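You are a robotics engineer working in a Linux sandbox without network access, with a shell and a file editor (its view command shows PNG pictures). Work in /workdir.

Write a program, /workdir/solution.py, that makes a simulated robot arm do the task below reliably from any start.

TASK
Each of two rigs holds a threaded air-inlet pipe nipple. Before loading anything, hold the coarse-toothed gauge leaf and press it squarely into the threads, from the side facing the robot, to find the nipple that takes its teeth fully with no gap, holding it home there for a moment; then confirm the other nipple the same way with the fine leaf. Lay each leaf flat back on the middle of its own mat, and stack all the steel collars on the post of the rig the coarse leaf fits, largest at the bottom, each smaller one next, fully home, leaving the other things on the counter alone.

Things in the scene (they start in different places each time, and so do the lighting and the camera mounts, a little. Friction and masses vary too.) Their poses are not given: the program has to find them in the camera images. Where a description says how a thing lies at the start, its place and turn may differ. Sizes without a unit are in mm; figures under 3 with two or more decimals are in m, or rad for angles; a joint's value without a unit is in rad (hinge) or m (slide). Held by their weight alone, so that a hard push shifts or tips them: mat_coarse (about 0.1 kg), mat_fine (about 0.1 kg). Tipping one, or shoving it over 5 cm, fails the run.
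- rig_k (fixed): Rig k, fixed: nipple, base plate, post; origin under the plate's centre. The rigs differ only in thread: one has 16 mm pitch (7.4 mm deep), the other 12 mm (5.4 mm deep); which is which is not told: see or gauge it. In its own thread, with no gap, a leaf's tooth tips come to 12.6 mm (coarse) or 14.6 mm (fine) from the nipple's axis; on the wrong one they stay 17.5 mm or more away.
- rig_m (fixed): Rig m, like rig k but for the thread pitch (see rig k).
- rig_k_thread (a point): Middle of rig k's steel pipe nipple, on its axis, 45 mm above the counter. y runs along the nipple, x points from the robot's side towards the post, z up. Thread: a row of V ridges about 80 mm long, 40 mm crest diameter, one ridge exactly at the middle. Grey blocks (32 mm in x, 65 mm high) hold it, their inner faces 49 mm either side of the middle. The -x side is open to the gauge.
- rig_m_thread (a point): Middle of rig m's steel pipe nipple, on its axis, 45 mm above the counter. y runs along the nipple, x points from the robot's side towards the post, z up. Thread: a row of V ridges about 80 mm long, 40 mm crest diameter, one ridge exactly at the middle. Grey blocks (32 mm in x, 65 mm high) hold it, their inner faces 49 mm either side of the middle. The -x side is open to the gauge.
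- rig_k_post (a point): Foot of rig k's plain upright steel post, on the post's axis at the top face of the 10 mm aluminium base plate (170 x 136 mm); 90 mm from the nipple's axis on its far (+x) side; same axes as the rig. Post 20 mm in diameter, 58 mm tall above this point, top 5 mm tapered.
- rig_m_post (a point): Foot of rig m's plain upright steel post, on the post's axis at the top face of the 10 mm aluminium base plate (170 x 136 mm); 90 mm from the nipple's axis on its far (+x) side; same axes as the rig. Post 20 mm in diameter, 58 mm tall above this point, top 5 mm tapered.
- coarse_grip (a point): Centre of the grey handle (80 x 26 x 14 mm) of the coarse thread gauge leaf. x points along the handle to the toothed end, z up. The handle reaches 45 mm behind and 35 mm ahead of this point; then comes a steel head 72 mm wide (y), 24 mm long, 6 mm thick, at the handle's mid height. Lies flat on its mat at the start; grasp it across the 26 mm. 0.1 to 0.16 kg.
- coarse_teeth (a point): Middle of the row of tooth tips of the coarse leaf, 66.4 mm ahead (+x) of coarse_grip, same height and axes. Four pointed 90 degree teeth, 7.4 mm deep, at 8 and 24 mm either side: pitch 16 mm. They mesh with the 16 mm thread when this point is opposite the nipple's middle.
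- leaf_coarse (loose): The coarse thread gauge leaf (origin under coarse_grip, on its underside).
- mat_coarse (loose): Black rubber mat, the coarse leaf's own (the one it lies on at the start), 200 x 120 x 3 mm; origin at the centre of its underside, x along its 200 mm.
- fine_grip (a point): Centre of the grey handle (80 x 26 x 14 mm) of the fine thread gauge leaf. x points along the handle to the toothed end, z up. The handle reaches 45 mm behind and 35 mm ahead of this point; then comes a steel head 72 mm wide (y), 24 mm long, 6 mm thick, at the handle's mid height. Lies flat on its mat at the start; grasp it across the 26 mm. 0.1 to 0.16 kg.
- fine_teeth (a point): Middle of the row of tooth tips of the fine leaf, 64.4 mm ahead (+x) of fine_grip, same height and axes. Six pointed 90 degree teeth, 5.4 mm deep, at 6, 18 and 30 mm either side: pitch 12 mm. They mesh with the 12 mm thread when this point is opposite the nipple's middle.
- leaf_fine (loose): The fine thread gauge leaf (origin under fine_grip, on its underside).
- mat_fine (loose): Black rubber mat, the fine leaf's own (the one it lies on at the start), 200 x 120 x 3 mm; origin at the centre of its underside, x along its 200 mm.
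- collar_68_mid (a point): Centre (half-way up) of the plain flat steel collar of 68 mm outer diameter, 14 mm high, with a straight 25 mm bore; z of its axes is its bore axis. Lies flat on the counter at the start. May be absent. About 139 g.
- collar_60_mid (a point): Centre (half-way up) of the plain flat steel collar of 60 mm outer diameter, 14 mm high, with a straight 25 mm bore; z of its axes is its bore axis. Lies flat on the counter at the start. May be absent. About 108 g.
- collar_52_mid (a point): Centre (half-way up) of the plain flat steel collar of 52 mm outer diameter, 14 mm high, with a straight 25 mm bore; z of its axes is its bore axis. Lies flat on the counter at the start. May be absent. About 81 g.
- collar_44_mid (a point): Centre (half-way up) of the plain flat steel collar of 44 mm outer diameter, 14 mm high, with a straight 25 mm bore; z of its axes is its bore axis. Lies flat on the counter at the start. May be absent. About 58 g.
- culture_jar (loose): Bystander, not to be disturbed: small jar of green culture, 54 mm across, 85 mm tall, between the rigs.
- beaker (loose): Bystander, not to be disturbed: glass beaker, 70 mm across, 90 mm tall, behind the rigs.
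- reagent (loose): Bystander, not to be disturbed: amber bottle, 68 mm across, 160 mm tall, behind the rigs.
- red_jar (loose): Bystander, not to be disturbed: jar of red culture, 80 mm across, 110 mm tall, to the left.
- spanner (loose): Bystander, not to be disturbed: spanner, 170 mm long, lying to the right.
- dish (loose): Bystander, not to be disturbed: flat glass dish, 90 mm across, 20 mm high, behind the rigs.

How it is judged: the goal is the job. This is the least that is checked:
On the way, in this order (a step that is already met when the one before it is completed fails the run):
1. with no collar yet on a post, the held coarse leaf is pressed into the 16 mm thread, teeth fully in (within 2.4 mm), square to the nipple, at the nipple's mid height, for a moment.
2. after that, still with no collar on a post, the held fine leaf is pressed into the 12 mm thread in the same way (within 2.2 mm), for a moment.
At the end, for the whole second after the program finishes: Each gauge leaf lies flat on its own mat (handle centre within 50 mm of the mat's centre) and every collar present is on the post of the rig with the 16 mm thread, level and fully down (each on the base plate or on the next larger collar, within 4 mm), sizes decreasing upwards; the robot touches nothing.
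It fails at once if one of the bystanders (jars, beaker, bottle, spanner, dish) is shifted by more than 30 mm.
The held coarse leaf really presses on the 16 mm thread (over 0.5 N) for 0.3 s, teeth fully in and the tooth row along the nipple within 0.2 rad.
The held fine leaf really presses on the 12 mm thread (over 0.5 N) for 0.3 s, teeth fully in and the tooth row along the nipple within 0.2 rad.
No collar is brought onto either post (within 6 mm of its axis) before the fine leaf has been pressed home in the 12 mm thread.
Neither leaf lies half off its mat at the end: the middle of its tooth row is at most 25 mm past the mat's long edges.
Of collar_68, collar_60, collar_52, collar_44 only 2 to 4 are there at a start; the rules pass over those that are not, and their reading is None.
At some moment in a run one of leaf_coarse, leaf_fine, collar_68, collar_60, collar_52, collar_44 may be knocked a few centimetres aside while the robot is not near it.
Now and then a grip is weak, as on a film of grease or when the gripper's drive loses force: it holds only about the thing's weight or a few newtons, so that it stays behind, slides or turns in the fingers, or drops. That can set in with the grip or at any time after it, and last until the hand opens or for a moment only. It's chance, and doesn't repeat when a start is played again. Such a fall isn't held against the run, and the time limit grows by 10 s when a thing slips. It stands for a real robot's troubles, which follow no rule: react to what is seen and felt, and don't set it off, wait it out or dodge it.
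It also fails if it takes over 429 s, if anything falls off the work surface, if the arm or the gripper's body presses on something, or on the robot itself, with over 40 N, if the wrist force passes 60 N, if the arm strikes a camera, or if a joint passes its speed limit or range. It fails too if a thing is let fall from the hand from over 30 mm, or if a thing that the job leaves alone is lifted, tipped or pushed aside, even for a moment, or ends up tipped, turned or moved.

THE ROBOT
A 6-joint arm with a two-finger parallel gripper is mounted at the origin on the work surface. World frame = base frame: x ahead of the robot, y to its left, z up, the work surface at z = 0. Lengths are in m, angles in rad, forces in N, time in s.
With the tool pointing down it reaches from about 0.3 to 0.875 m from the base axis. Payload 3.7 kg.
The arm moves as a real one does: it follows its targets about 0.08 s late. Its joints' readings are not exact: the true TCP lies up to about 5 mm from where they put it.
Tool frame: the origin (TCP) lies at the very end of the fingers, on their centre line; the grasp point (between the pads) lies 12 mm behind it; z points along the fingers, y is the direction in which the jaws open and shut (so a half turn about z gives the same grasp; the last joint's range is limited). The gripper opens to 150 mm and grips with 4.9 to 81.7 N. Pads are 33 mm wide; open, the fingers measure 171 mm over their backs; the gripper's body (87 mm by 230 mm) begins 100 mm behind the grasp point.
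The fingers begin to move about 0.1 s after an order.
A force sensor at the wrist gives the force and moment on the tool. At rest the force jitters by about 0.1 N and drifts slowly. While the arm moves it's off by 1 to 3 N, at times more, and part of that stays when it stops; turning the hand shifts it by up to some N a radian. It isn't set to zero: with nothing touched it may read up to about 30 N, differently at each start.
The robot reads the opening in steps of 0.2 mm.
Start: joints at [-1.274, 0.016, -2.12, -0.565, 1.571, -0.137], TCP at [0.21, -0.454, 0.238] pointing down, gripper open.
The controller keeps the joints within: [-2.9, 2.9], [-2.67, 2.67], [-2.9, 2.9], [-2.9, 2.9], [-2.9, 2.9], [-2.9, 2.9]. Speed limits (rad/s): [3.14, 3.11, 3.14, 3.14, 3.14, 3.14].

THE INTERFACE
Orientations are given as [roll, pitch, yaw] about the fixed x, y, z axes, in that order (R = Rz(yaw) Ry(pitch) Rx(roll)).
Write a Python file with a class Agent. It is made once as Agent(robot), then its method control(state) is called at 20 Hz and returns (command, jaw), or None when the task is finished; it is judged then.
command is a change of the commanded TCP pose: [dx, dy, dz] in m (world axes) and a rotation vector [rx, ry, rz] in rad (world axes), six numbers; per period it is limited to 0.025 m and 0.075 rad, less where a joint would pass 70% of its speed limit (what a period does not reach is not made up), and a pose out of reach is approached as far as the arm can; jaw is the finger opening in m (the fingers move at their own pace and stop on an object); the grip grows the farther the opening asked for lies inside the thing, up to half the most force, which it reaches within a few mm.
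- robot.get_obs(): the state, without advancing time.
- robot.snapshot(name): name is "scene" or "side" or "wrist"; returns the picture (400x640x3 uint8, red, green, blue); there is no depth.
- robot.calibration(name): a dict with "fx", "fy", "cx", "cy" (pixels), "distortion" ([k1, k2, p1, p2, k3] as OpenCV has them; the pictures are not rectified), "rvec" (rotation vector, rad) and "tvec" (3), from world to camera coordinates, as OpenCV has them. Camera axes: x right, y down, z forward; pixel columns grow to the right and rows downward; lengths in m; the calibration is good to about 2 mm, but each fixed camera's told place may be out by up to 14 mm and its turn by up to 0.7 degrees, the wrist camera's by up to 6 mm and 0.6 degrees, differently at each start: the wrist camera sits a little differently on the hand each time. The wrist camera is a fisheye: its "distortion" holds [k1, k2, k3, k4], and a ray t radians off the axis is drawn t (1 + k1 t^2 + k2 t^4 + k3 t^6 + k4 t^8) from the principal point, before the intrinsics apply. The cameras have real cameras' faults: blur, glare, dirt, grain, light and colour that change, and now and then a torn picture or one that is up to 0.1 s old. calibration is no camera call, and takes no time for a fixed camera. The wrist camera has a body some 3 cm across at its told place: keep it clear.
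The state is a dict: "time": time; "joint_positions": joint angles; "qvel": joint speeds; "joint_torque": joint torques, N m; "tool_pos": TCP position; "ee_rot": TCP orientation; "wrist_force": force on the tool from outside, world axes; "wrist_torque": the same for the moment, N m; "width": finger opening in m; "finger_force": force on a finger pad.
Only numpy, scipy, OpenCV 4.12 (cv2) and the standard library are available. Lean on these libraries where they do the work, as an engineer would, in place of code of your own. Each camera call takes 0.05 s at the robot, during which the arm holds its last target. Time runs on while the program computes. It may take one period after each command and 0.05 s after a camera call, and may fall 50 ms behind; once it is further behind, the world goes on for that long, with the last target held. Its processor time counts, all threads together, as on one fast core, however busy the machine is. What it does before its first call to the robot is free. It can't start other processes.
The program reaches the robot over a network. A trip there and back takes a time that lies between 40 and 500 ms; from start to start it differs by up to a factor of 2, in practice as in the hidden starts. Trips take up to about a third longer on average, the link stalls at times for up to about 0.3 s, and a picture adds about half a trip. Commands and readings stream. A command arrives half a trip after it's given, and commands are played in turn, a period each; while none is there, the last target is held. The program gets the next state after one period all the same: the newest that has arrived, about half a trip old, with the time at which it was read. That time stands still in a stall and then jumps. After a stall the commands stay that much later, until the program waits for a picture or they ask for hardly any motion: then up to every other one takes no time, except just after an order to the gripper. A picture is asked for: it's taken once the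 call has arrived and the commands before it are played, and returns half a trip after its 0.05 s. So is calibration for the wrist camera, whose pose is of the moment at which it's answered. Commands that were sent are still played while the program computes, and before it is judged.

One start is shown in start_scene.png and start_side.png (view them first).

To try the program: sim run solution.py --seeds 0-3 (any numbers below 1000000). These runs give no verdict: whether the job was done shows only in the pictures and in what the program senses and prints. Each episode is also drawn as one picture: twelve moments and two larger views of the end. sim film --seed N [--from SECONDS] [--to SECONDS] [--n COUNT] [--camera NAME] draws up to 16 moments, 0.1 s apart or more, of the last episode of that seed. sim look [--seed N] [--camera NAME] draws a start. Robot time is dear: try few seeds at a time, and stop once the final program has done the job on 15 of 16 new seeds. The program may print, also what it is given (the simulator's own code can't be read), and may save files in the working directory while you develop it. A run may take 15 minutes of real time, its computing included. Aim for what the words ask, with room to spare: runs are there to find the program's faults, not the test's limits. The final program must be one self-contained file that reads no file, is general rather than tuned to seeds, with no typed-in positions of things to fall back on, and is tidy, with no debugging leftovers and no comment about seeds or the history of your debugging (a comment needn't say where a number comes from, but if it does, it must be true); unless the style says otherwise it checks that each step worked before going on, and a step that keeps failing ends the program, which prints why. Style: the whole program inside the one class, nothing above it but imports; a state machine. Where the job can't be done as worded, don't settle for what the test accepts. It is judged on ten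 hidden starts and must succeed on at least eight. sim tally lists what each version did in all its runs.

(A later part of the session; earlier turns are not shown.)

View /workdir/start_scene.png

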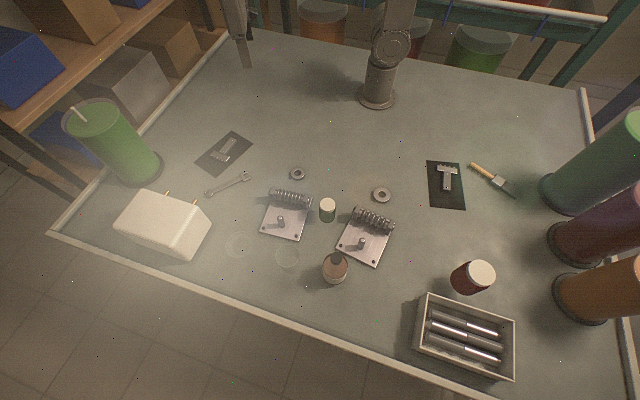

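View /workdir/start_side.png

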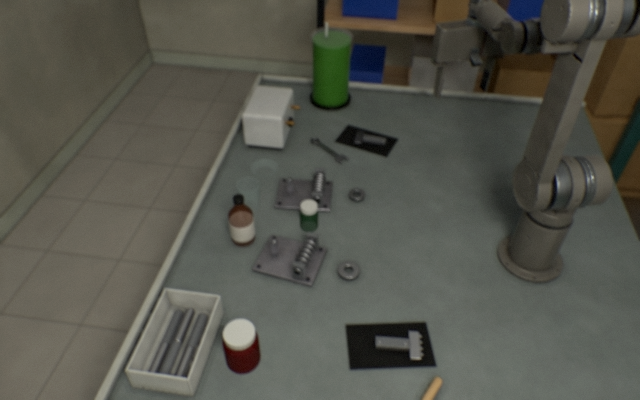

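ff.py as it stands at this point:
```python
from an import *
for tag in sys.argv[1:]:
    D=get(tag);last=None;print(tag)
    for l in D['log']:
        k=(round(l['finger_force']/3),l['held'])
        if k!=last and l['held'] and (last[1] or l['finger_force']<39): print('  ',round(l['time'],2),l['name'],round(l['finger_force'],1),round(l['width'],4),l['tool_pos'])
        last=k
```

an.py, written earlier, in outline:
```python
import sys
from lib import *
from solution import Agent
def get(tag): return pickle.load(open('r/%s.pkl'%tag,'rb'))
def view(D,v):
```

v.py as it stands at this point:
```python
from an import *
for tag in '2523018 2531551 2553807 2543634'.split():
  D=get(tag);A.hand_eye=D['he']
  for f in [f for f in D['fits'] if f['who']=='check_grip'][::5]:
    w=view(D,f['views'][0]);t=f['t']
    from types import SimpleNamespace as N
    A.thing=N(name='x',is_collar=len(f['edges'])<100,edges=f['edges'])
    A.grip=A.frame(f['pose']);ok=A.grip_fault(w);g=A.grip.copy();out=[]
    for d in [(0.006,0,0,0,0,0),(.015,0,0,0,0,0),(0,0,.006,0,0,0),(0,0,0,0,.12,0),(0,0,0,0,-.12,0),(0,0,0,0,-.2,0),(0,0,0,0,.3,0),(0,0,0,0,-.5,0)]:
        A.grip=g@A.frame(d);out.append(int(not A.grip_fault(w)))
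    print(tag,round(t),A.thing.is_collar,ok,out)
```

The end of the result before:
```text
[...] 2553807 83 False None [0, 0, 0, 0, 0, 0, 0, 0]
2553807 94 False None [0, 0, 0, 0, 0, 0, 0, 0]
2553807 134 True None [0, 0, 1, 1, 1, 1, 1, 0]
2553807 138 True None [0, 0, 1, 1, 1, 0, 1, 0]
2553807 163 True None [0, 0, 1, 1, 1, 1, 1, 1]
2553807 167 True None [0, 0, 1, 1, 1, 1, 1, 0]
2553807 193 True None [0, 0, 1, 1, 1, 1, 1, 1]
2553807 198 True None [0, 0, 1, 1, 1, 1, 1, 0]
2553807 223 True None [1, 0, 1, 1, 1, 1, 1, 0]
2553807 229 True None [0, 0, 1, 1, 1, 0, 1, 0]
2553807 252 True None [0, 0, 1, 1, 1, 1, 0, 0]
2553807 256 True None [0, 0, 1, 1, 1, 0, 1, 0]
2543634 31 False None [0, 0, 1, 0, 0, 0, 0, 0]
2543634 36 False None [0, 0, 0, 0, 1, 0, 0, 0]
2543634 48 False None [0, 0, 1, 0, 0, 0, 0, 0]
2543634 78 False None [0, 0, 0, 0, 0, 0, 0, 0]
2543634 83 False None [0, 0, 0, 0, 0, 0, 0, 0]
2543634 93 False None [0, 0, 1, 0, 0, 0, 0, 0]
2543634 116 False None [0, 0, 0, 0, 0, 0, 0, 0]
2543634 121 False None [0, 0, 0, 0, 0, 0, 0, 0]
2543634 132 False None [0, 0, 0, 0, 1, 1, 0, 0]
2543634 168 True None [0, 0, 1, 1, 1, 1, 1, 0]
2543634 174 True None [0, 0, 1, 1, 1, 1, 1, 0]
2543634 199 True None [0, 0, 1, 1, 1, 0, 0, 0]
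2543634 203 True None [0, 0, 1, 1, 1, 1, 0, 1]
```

```bash
cd /workdir; time sim run dev.py --seeds 9,5,113,110
```

```text
seed 9: ran (213.88 s, 3.87 s of it while the program computed)
  peaks (forces smoothed over 0.04 s; joint_speed as a share of its limit): {'wrist_N': 17.12, 'joint_speed': 0.4}
  printed:
      49.2 s  coarse leaf: gap 0.1 mm, sideways 0.2 mm, skew 0.000 rad, pressing with 5.6 N
      83.2 s  fine leaf: it sits askew in the fingers
     119.0 s  fine leaf: raising the handle by 0.5 rad to clear the jar
     135.9 s  fine leaf: gap 0.3 mm, sideways -0.2 mm, skew 0.001 rad, pressing with 7.2 N
     140.1 s  fine leaf: it sits askew in the fingers
     176.1 s  fine leaf: it sits askew in the fingers
     211.9 s  fine leaf: giving up after 4 tries: it sits askew in the fingers
    log 2650278 lag 0.3
seed 5: ran (238.46 s, 4.25 s of it while the program computed)
  peaks (forces smoothed over 0.04 s; joint_speed as a share of its limit): {'wrist_N': 25.64, 'joint_speed': 0.41}
  printed:
      41.8 s  coarse leaf: turned on its mat to bring it within the wrist's range
      74.8 s  coarse leaf: gap 0.2 mm, sideways 0.0 mm, skew -0.000 rad, pressing with 6.4 N
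     122.7 s  fine leaf: gap 0.8 mm, sideways 0.1 mm, skew 0.000 rad, pressing with 6.9 N
     149.1 s  collars to stack: [68, 44]
     179.5 s  68 mm collar: let go 0.0 mm above its seat
     213.7 s  44 mm collar: let go -0.8 mm above its seat
     236.3 s  finished
    log 2660433 lag 0.3
seed 113: ran (240.21 s, 3.79 s of it while the program computed)
  peaks (forces smoothed over 0.04 s; joint_speed as a share of its limit): {'wrist_N': 12.96, 'joint_speed': 0.4}
  printed:
      36.8 s  coarse leaf: raising the handle by 0.6 rad to clear the jar
      52.4 s  coarse leaf: gap 1.1 mm, sideways -0.2 mm, skew -0.002 rad, pressing with 7.8 N
      93.7 s  fine leaf: turned on its mat to bring it within the wrist's range
     126.7 s  fine leaf: gap -0.4 mm, sideways -0.1 mm, skew -0.000 rad, pressing with 6.6 N
     149.9 s  collars to stack: [52, 44]
     182.7 s  52 mm collar: let go 0.7 mm above its seat
     215.1 s  44 mm collar: let go 0.2 mm above its seat
     238.2 s  finished
    log 2656735 lag 0.3
seed 110: ran (232.51 s, 4.03 s of it while the program computed)
  peaks (forces smoothed over 0.04 s; joint_speed as a share of its limit): {'wrist_N': 15.86, 'joint_speed': 0.37}
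  printed:
      33.3 s  coarse leaf: the grip has weakened
      72.2 s  coarse leaf: gap -0.1 mm, sideways -0.1 mm, skew -0.002 rad, pressing with 7.3 N
     122.5 s  fine leaf: gap 0.6 mm, sideways 0.0 mm, skew 0.001 rad, pressing with 6.3 N
     146.2 s  collars to stack: [60, 44]
     176.6 s  60 mm collar: let go 0.4 mm above its seat
     208.0 s  44 mm collar: let go -0.1 mm above its seat
     230.3 s  finished
    log 2654511 lag 0.3
seed 5 drawn, picture: /workdir/pics/film_21_5.png
seed 9 drawn, picture: /workdir/pics/film_21_9.png
seed 110 drawn, picture: /workdir/pics/film_21_110.png
seed 113 drawn, picture: /workdir/pics/film_21_113.png
4 run

real	7m2.084s
user	0m0.043s
sys	0m0.021s
```

```bash
cd /workdir; python3 ff.py 2650278 2654511; cat > v.py <<'E'
from an import *
from types import SimpleNamespace as N
D=get('2650278');A.hand_eye=D['he'];I=[]
for f in [f for f in D['fits'] if f['who']=='grip_fault'][::5]:
    w=view(D,f['views'][0]);A.thing=N(edges=f['edges'])
    print(round(f['t']),round(f['q'],2),f['pose']*1000,A.tooth_rise(w,f['pose'])*1000);I.append(pic(D,f,500))
tile(I,4)
for r in D['fits']:
    if r['who'] in('measure','measure_mat'): print(r['t'],r['pose'])
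E
python3 v.py; sim film --seed 113 --from 35 --to 58 --n 8 --camera side
```

View /workdir/m.png

```text
2650278
2654511
   32.68 grasp 29.3 0.0258 [0.4387 0.3646 0.0243]
   32.74 grasp 28.1 0.0258 [0.4389 0.3648 0.0275]
31 0.83 [-10.351   -0.308   -2.8706  -0.      -0.      -1.7892] 0.5540823114222182
38 0.49 [-9.998  -0.3083 -2.8707 -0.     -0.     -1.7919] 3.8474919249823865
49 0.49 [-10.2665  -0.3096  -2.8706  -0.      -0.      -1.7988] 0.8080836642648199
78 0.83 [-10.7387   0.1735  -3.174   -0.      -0.      -0.9353] 2.105279762728921
83 0.55 [-9.4782  0.1758 -3.1743 -0.     -0.     -0.9196] -2.1164797298873683
114 0.82 [-10.8328   0.1749  -3.1539  -0.      -0.      -2.0245] 2.3596244175778507
119 0.47 [-9.7009  0.1757 -3.154  -0.     -0.     -2.0148] -1.4265965121690642
136 0.26 [-11.1845   0.1737  -3.1537  -0.      -0.      -2.0206] 0.711432957727969
171 0.84 [-10.7684   0.1136  -3.1564  -0.      -0.      -0.834 ] 2.150137610329272
176 0.53 [-9.644   0.1157 -3.1566 -0.     -0.     -0.8193] -1.8157322771868933
207 0.82 [-10.8161   0.163   -3.159   -0.      -0.      -1.8034] 2.282343146544711
212 0.52 [-9.6016  0.1655 -3.1592 -0.     -0.     -1.7865] -1.6790416721200632
20.1417 [ 0.4017 -0.283   0.0021 -0.0005 -0.0022 -0.0319]
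20.1417 [ 0.433  -0.2939  0.005   0.0001 -0.0006  3.0035]
65.4667 [ 0.4018 -0.283   0.0022 -0.0014 -0.0017 -0.0317]
65.4667 [ 0.3918 -0.2822  0.0052 -0.0002 -0.0007 -0.0327]
69.25 [ 0.406   0.3955  0.0024 -0.0007 -0.0053  0.3599]
69.25 [ 0.4078  0.3905  0.0053 -0.0002 -0.0005  0.4917]
104.95 [ 0.406   0.3956  0.0023 -0.0005 -0.0044  0.3599]
104.95 [ 0.3975  0.3923  0.0052 -0.0002 -0.0006  0.3616]
162.0333 [ 0.406   0.3956  0.0024 -0.0005 -0.0047  0.3598]
162.0333 [ 0.3967  0.392   0.0054 -0.0002 -0.0007  0.3614]
197.9333 [ 0.406   0.3956  0.0023 -0.0006 -0.0048  0.3599]
197.9333 [ 0.3975  0.3925  0.0053 -0.0002 -0.0006  0.3617]
picture: /workdir/pics/part_0_113.png
```

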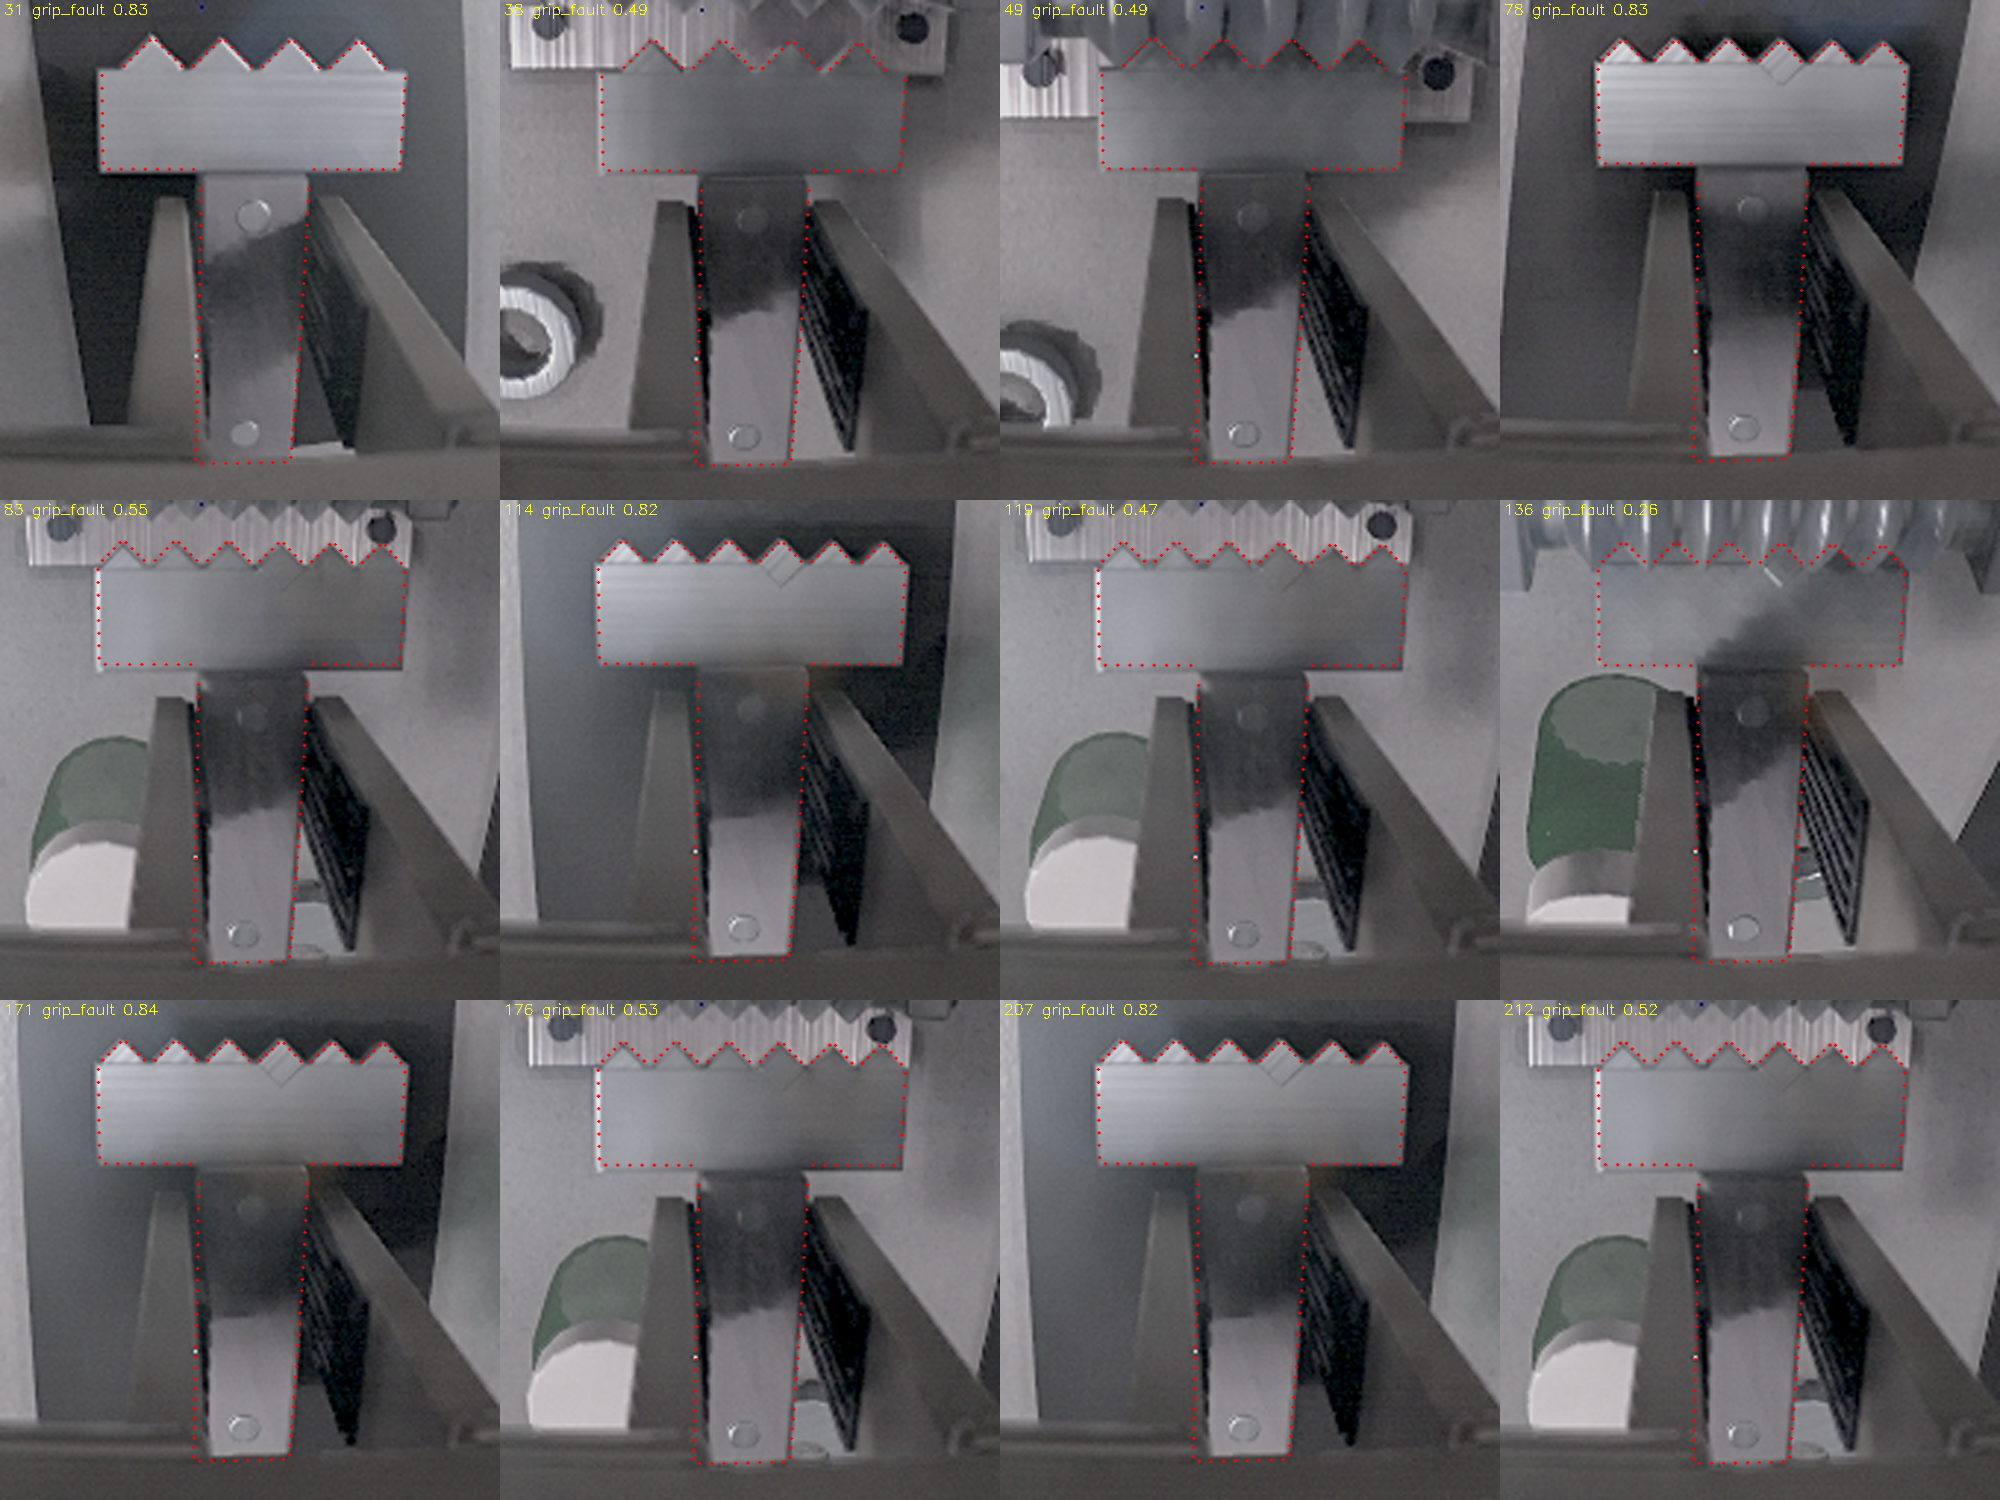

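View /workdir/pics/part_0_113.png

```bash
cd /workdir; cat > v.py <<'E'
from an import *
import os
for p in sorted(glob.glob('r/*.pkl')):
    D=get(os.path.basename(p)[:-4]);ff=np.array([l['finger_force'] for l in D['log'] if l['held']]);print(p,np.percentile(ff,[0,.1,1,50,100]))
    F=[f for f in D['fits'] if f['who']=='grip_fault']
    for i in range(0,len(F),5):
        f=F[i];b=max(F[i+1:i+5],key=lambda g:g['q'])
        if b['q']>f['q']+.12: print('   %.0f'%f['t'],'level %.2f'%f['q'],(f['pose']*1000).round(1),'free %.2f'%b['q'],(b['pose']*1000).round(1))
    for w in('seen_on_post','measure','measure_rig'):
        T={}
        for f in D['fits']:
            if f['who']==w: T[f['t']]=max(T.get(f['t'],0),f['q'])
        print('  ',w,np.round(list(T.values()),2))
E
python3 v.py
```

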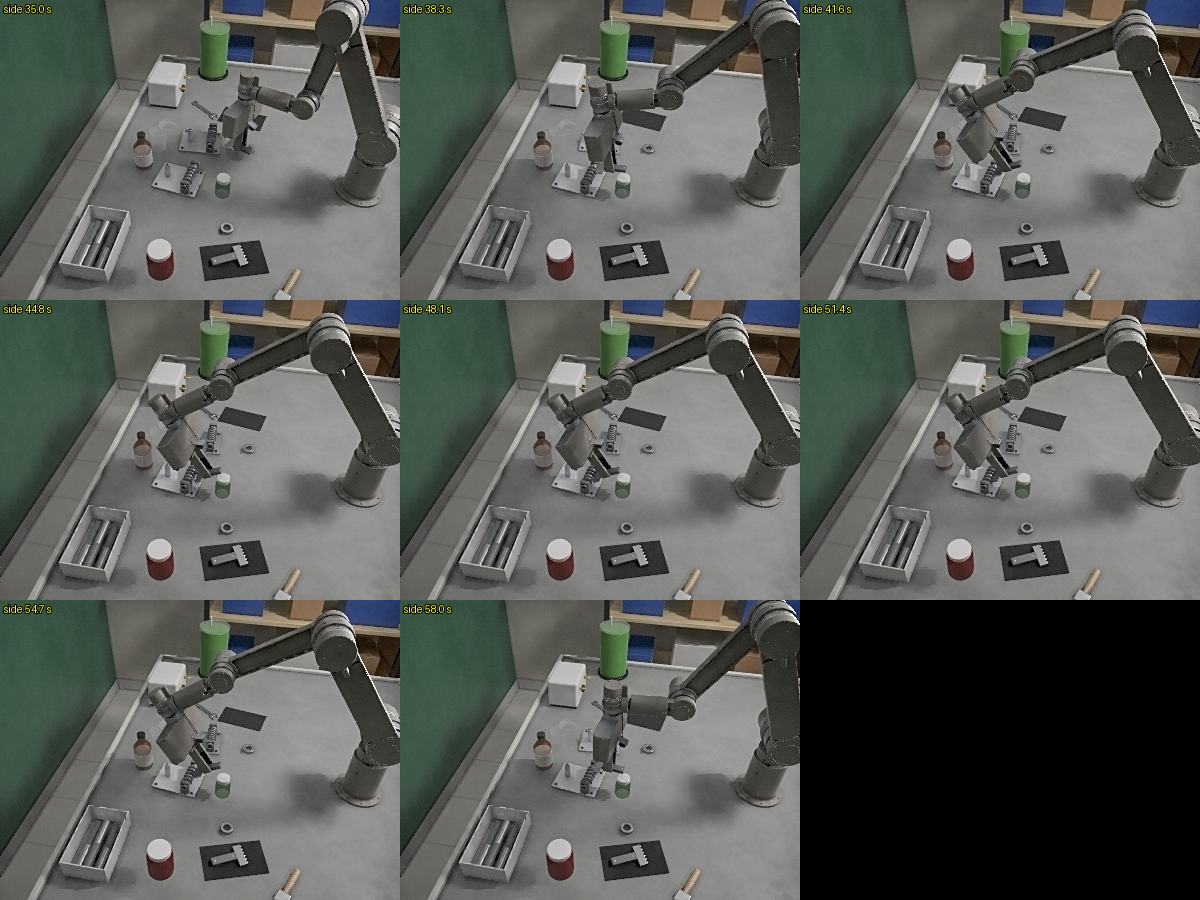

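```text
r/2493997.pkl [40.8238 40.8242 40.826  40.8478 40.8742]
   seen_on_post [0.65 0.61 0.66]
   measure [0.92 0.9  0.95 0.96 0.6  0.66 0.62 0.6  0.67 0.61 0.95 0.9 ]
   measure_rig [0.73 0.73 0.7  0.73 0.68 0.71 0.81 0.81 0.79 0.8 ]
r/2523018.pkl [40.8373 40.8374 40.8379 40.8432 40.8641]
   seen_on_post []
   measure [0.95 0.94 0.95 0.95]
   measure_rig []
r/2531551.pkl [ 9.6986 21.9761 40.8288 40.8454 41.1057]
   seen_on_post []
   measure [0.94 0.95 0.94 0.94 0.92]
   measure_rig []
r/2543634.pkl [23.7765 23.7767 23.7782 40.8479 40.8623]
   seen_on_post [0.63 0.8 ]
   measure [0.93 0.93 0.91 0.95 0.96 0.9  0.92 0.97 0.93]
   measure_rig [0.79 0.76 0.8  0.78 0.77 0.78 0.78 0.77 0.79 0.8  0.78 0.77]
r/2553807.pkl [40.8335 40.8337 40.8369 40.847  40.8644]
   seen_on_post [0.73 0.8  0.85 0.85]
   measure [0.95 0.94 0.97 0.97 0.91 0.9  0.89 0.89 0.91 0.97 0.94]
   measure_rig [0.77 0.73 0.72 0.82 0.77 0.77 0.74 0.73 0.73 0.74 0.73]
r/2650278.pkl [40.835  40.8353 40.8388 40.8489 40.8639]
   31 level 0.83 [-10.4  -0.3  -2.9  -0.   -0.   -1.8] free 0.95 [-9.9  0.5  0.3 31.8 -2.3 -2.5]
   78 level 0.83 [-10.7   0.2  -3.2  -0.   -0.   -0.9] free 0.96 [-10.    0.4  -1.1   1.3 -18.7   0.9]
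   83 level 0.55 [-9.5  0.2 -3.2 -0.  -0.  -0.9] free 0.72 [-10.2   1.2   6.4 -23.3 124.6 -15.6]
   119 level 0.47 [-9.7  0.2 -3.2 -0.  -0.  -2. ] free 0.65 [-10.1   1.1   5.7 -24.9  99.1 -12.7]
   136 level 0.26 [-11.2   0.2  -3.2  -0.   -0.   -2. ] free 0.48 [  -8.8   -0.5   -9.6    1.4 -195.4    0.7]
   176 level 0.53 [-9.6  0.1 -3.2 -0.  -0.  -0.8] free 0.73 [-10.2   1.2   6.3 -26.3 120.7 -14.7]
   212 level 0.52 [-9.6  0.2 -3.2 -0.  -0.  -1.8] free 0.72 [-10.2   1.2   6.3 -25.1 118.  -14.7]
   seen_on_post []
   measure [0.95 0.94 0.94 0.94 0.94 0.94]
   measure_rig [0.74 0.65 0.73 0.74]
r/2654511.pkl [28.01   28.0103 28.0106 40.8459 40.857 ]
   seen_on_post [0.73 0.77]
   measure [0.94 0.94 0.94 0.97 0.97 0.93 0.92 0.94 0.97]
   measure_rig [0.8  0.78 0.78 0.84 0.79 0.8  0.72 0.74 0.76]
r/2656735.pkl [40.8397 40.84   40.8425 40.848  40.8604]
   32 level 0.82 [-9.8  0.2 -3.  -0.  -0.  -1.7] free 0.94 [-9.9  0.6  1.2 -3.4 38.2 -5.3]
   52 level 0.42 [-9.9  0.2 -3.  -0.  -0.  -1.7] free 0.59 [  -7.5   -0.6   -5.9   -7.3 -141.2   17.8]
   seen_on_post [0.6  0.69]
   measure [0.92 0.92 0.95 0.94 0.91 0.89 0.88 0.92 0.91]
   measure_rig [0.7  0.69 0.69 0.67 0.75 0.76 0.76]
r/2660433.pkl [40.8269 40.8275 40.8299 40.8337 40.8745]
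   seen_on_post [0.64 0.77]
   measure [0.94 0.94 0.94 0.96 0.96 0.88 0.87 0.94 0.96]
   measure_rig [0.76 0.69 0.76 0.76 0.73 0.78 0.77 0.76 0.74]
```

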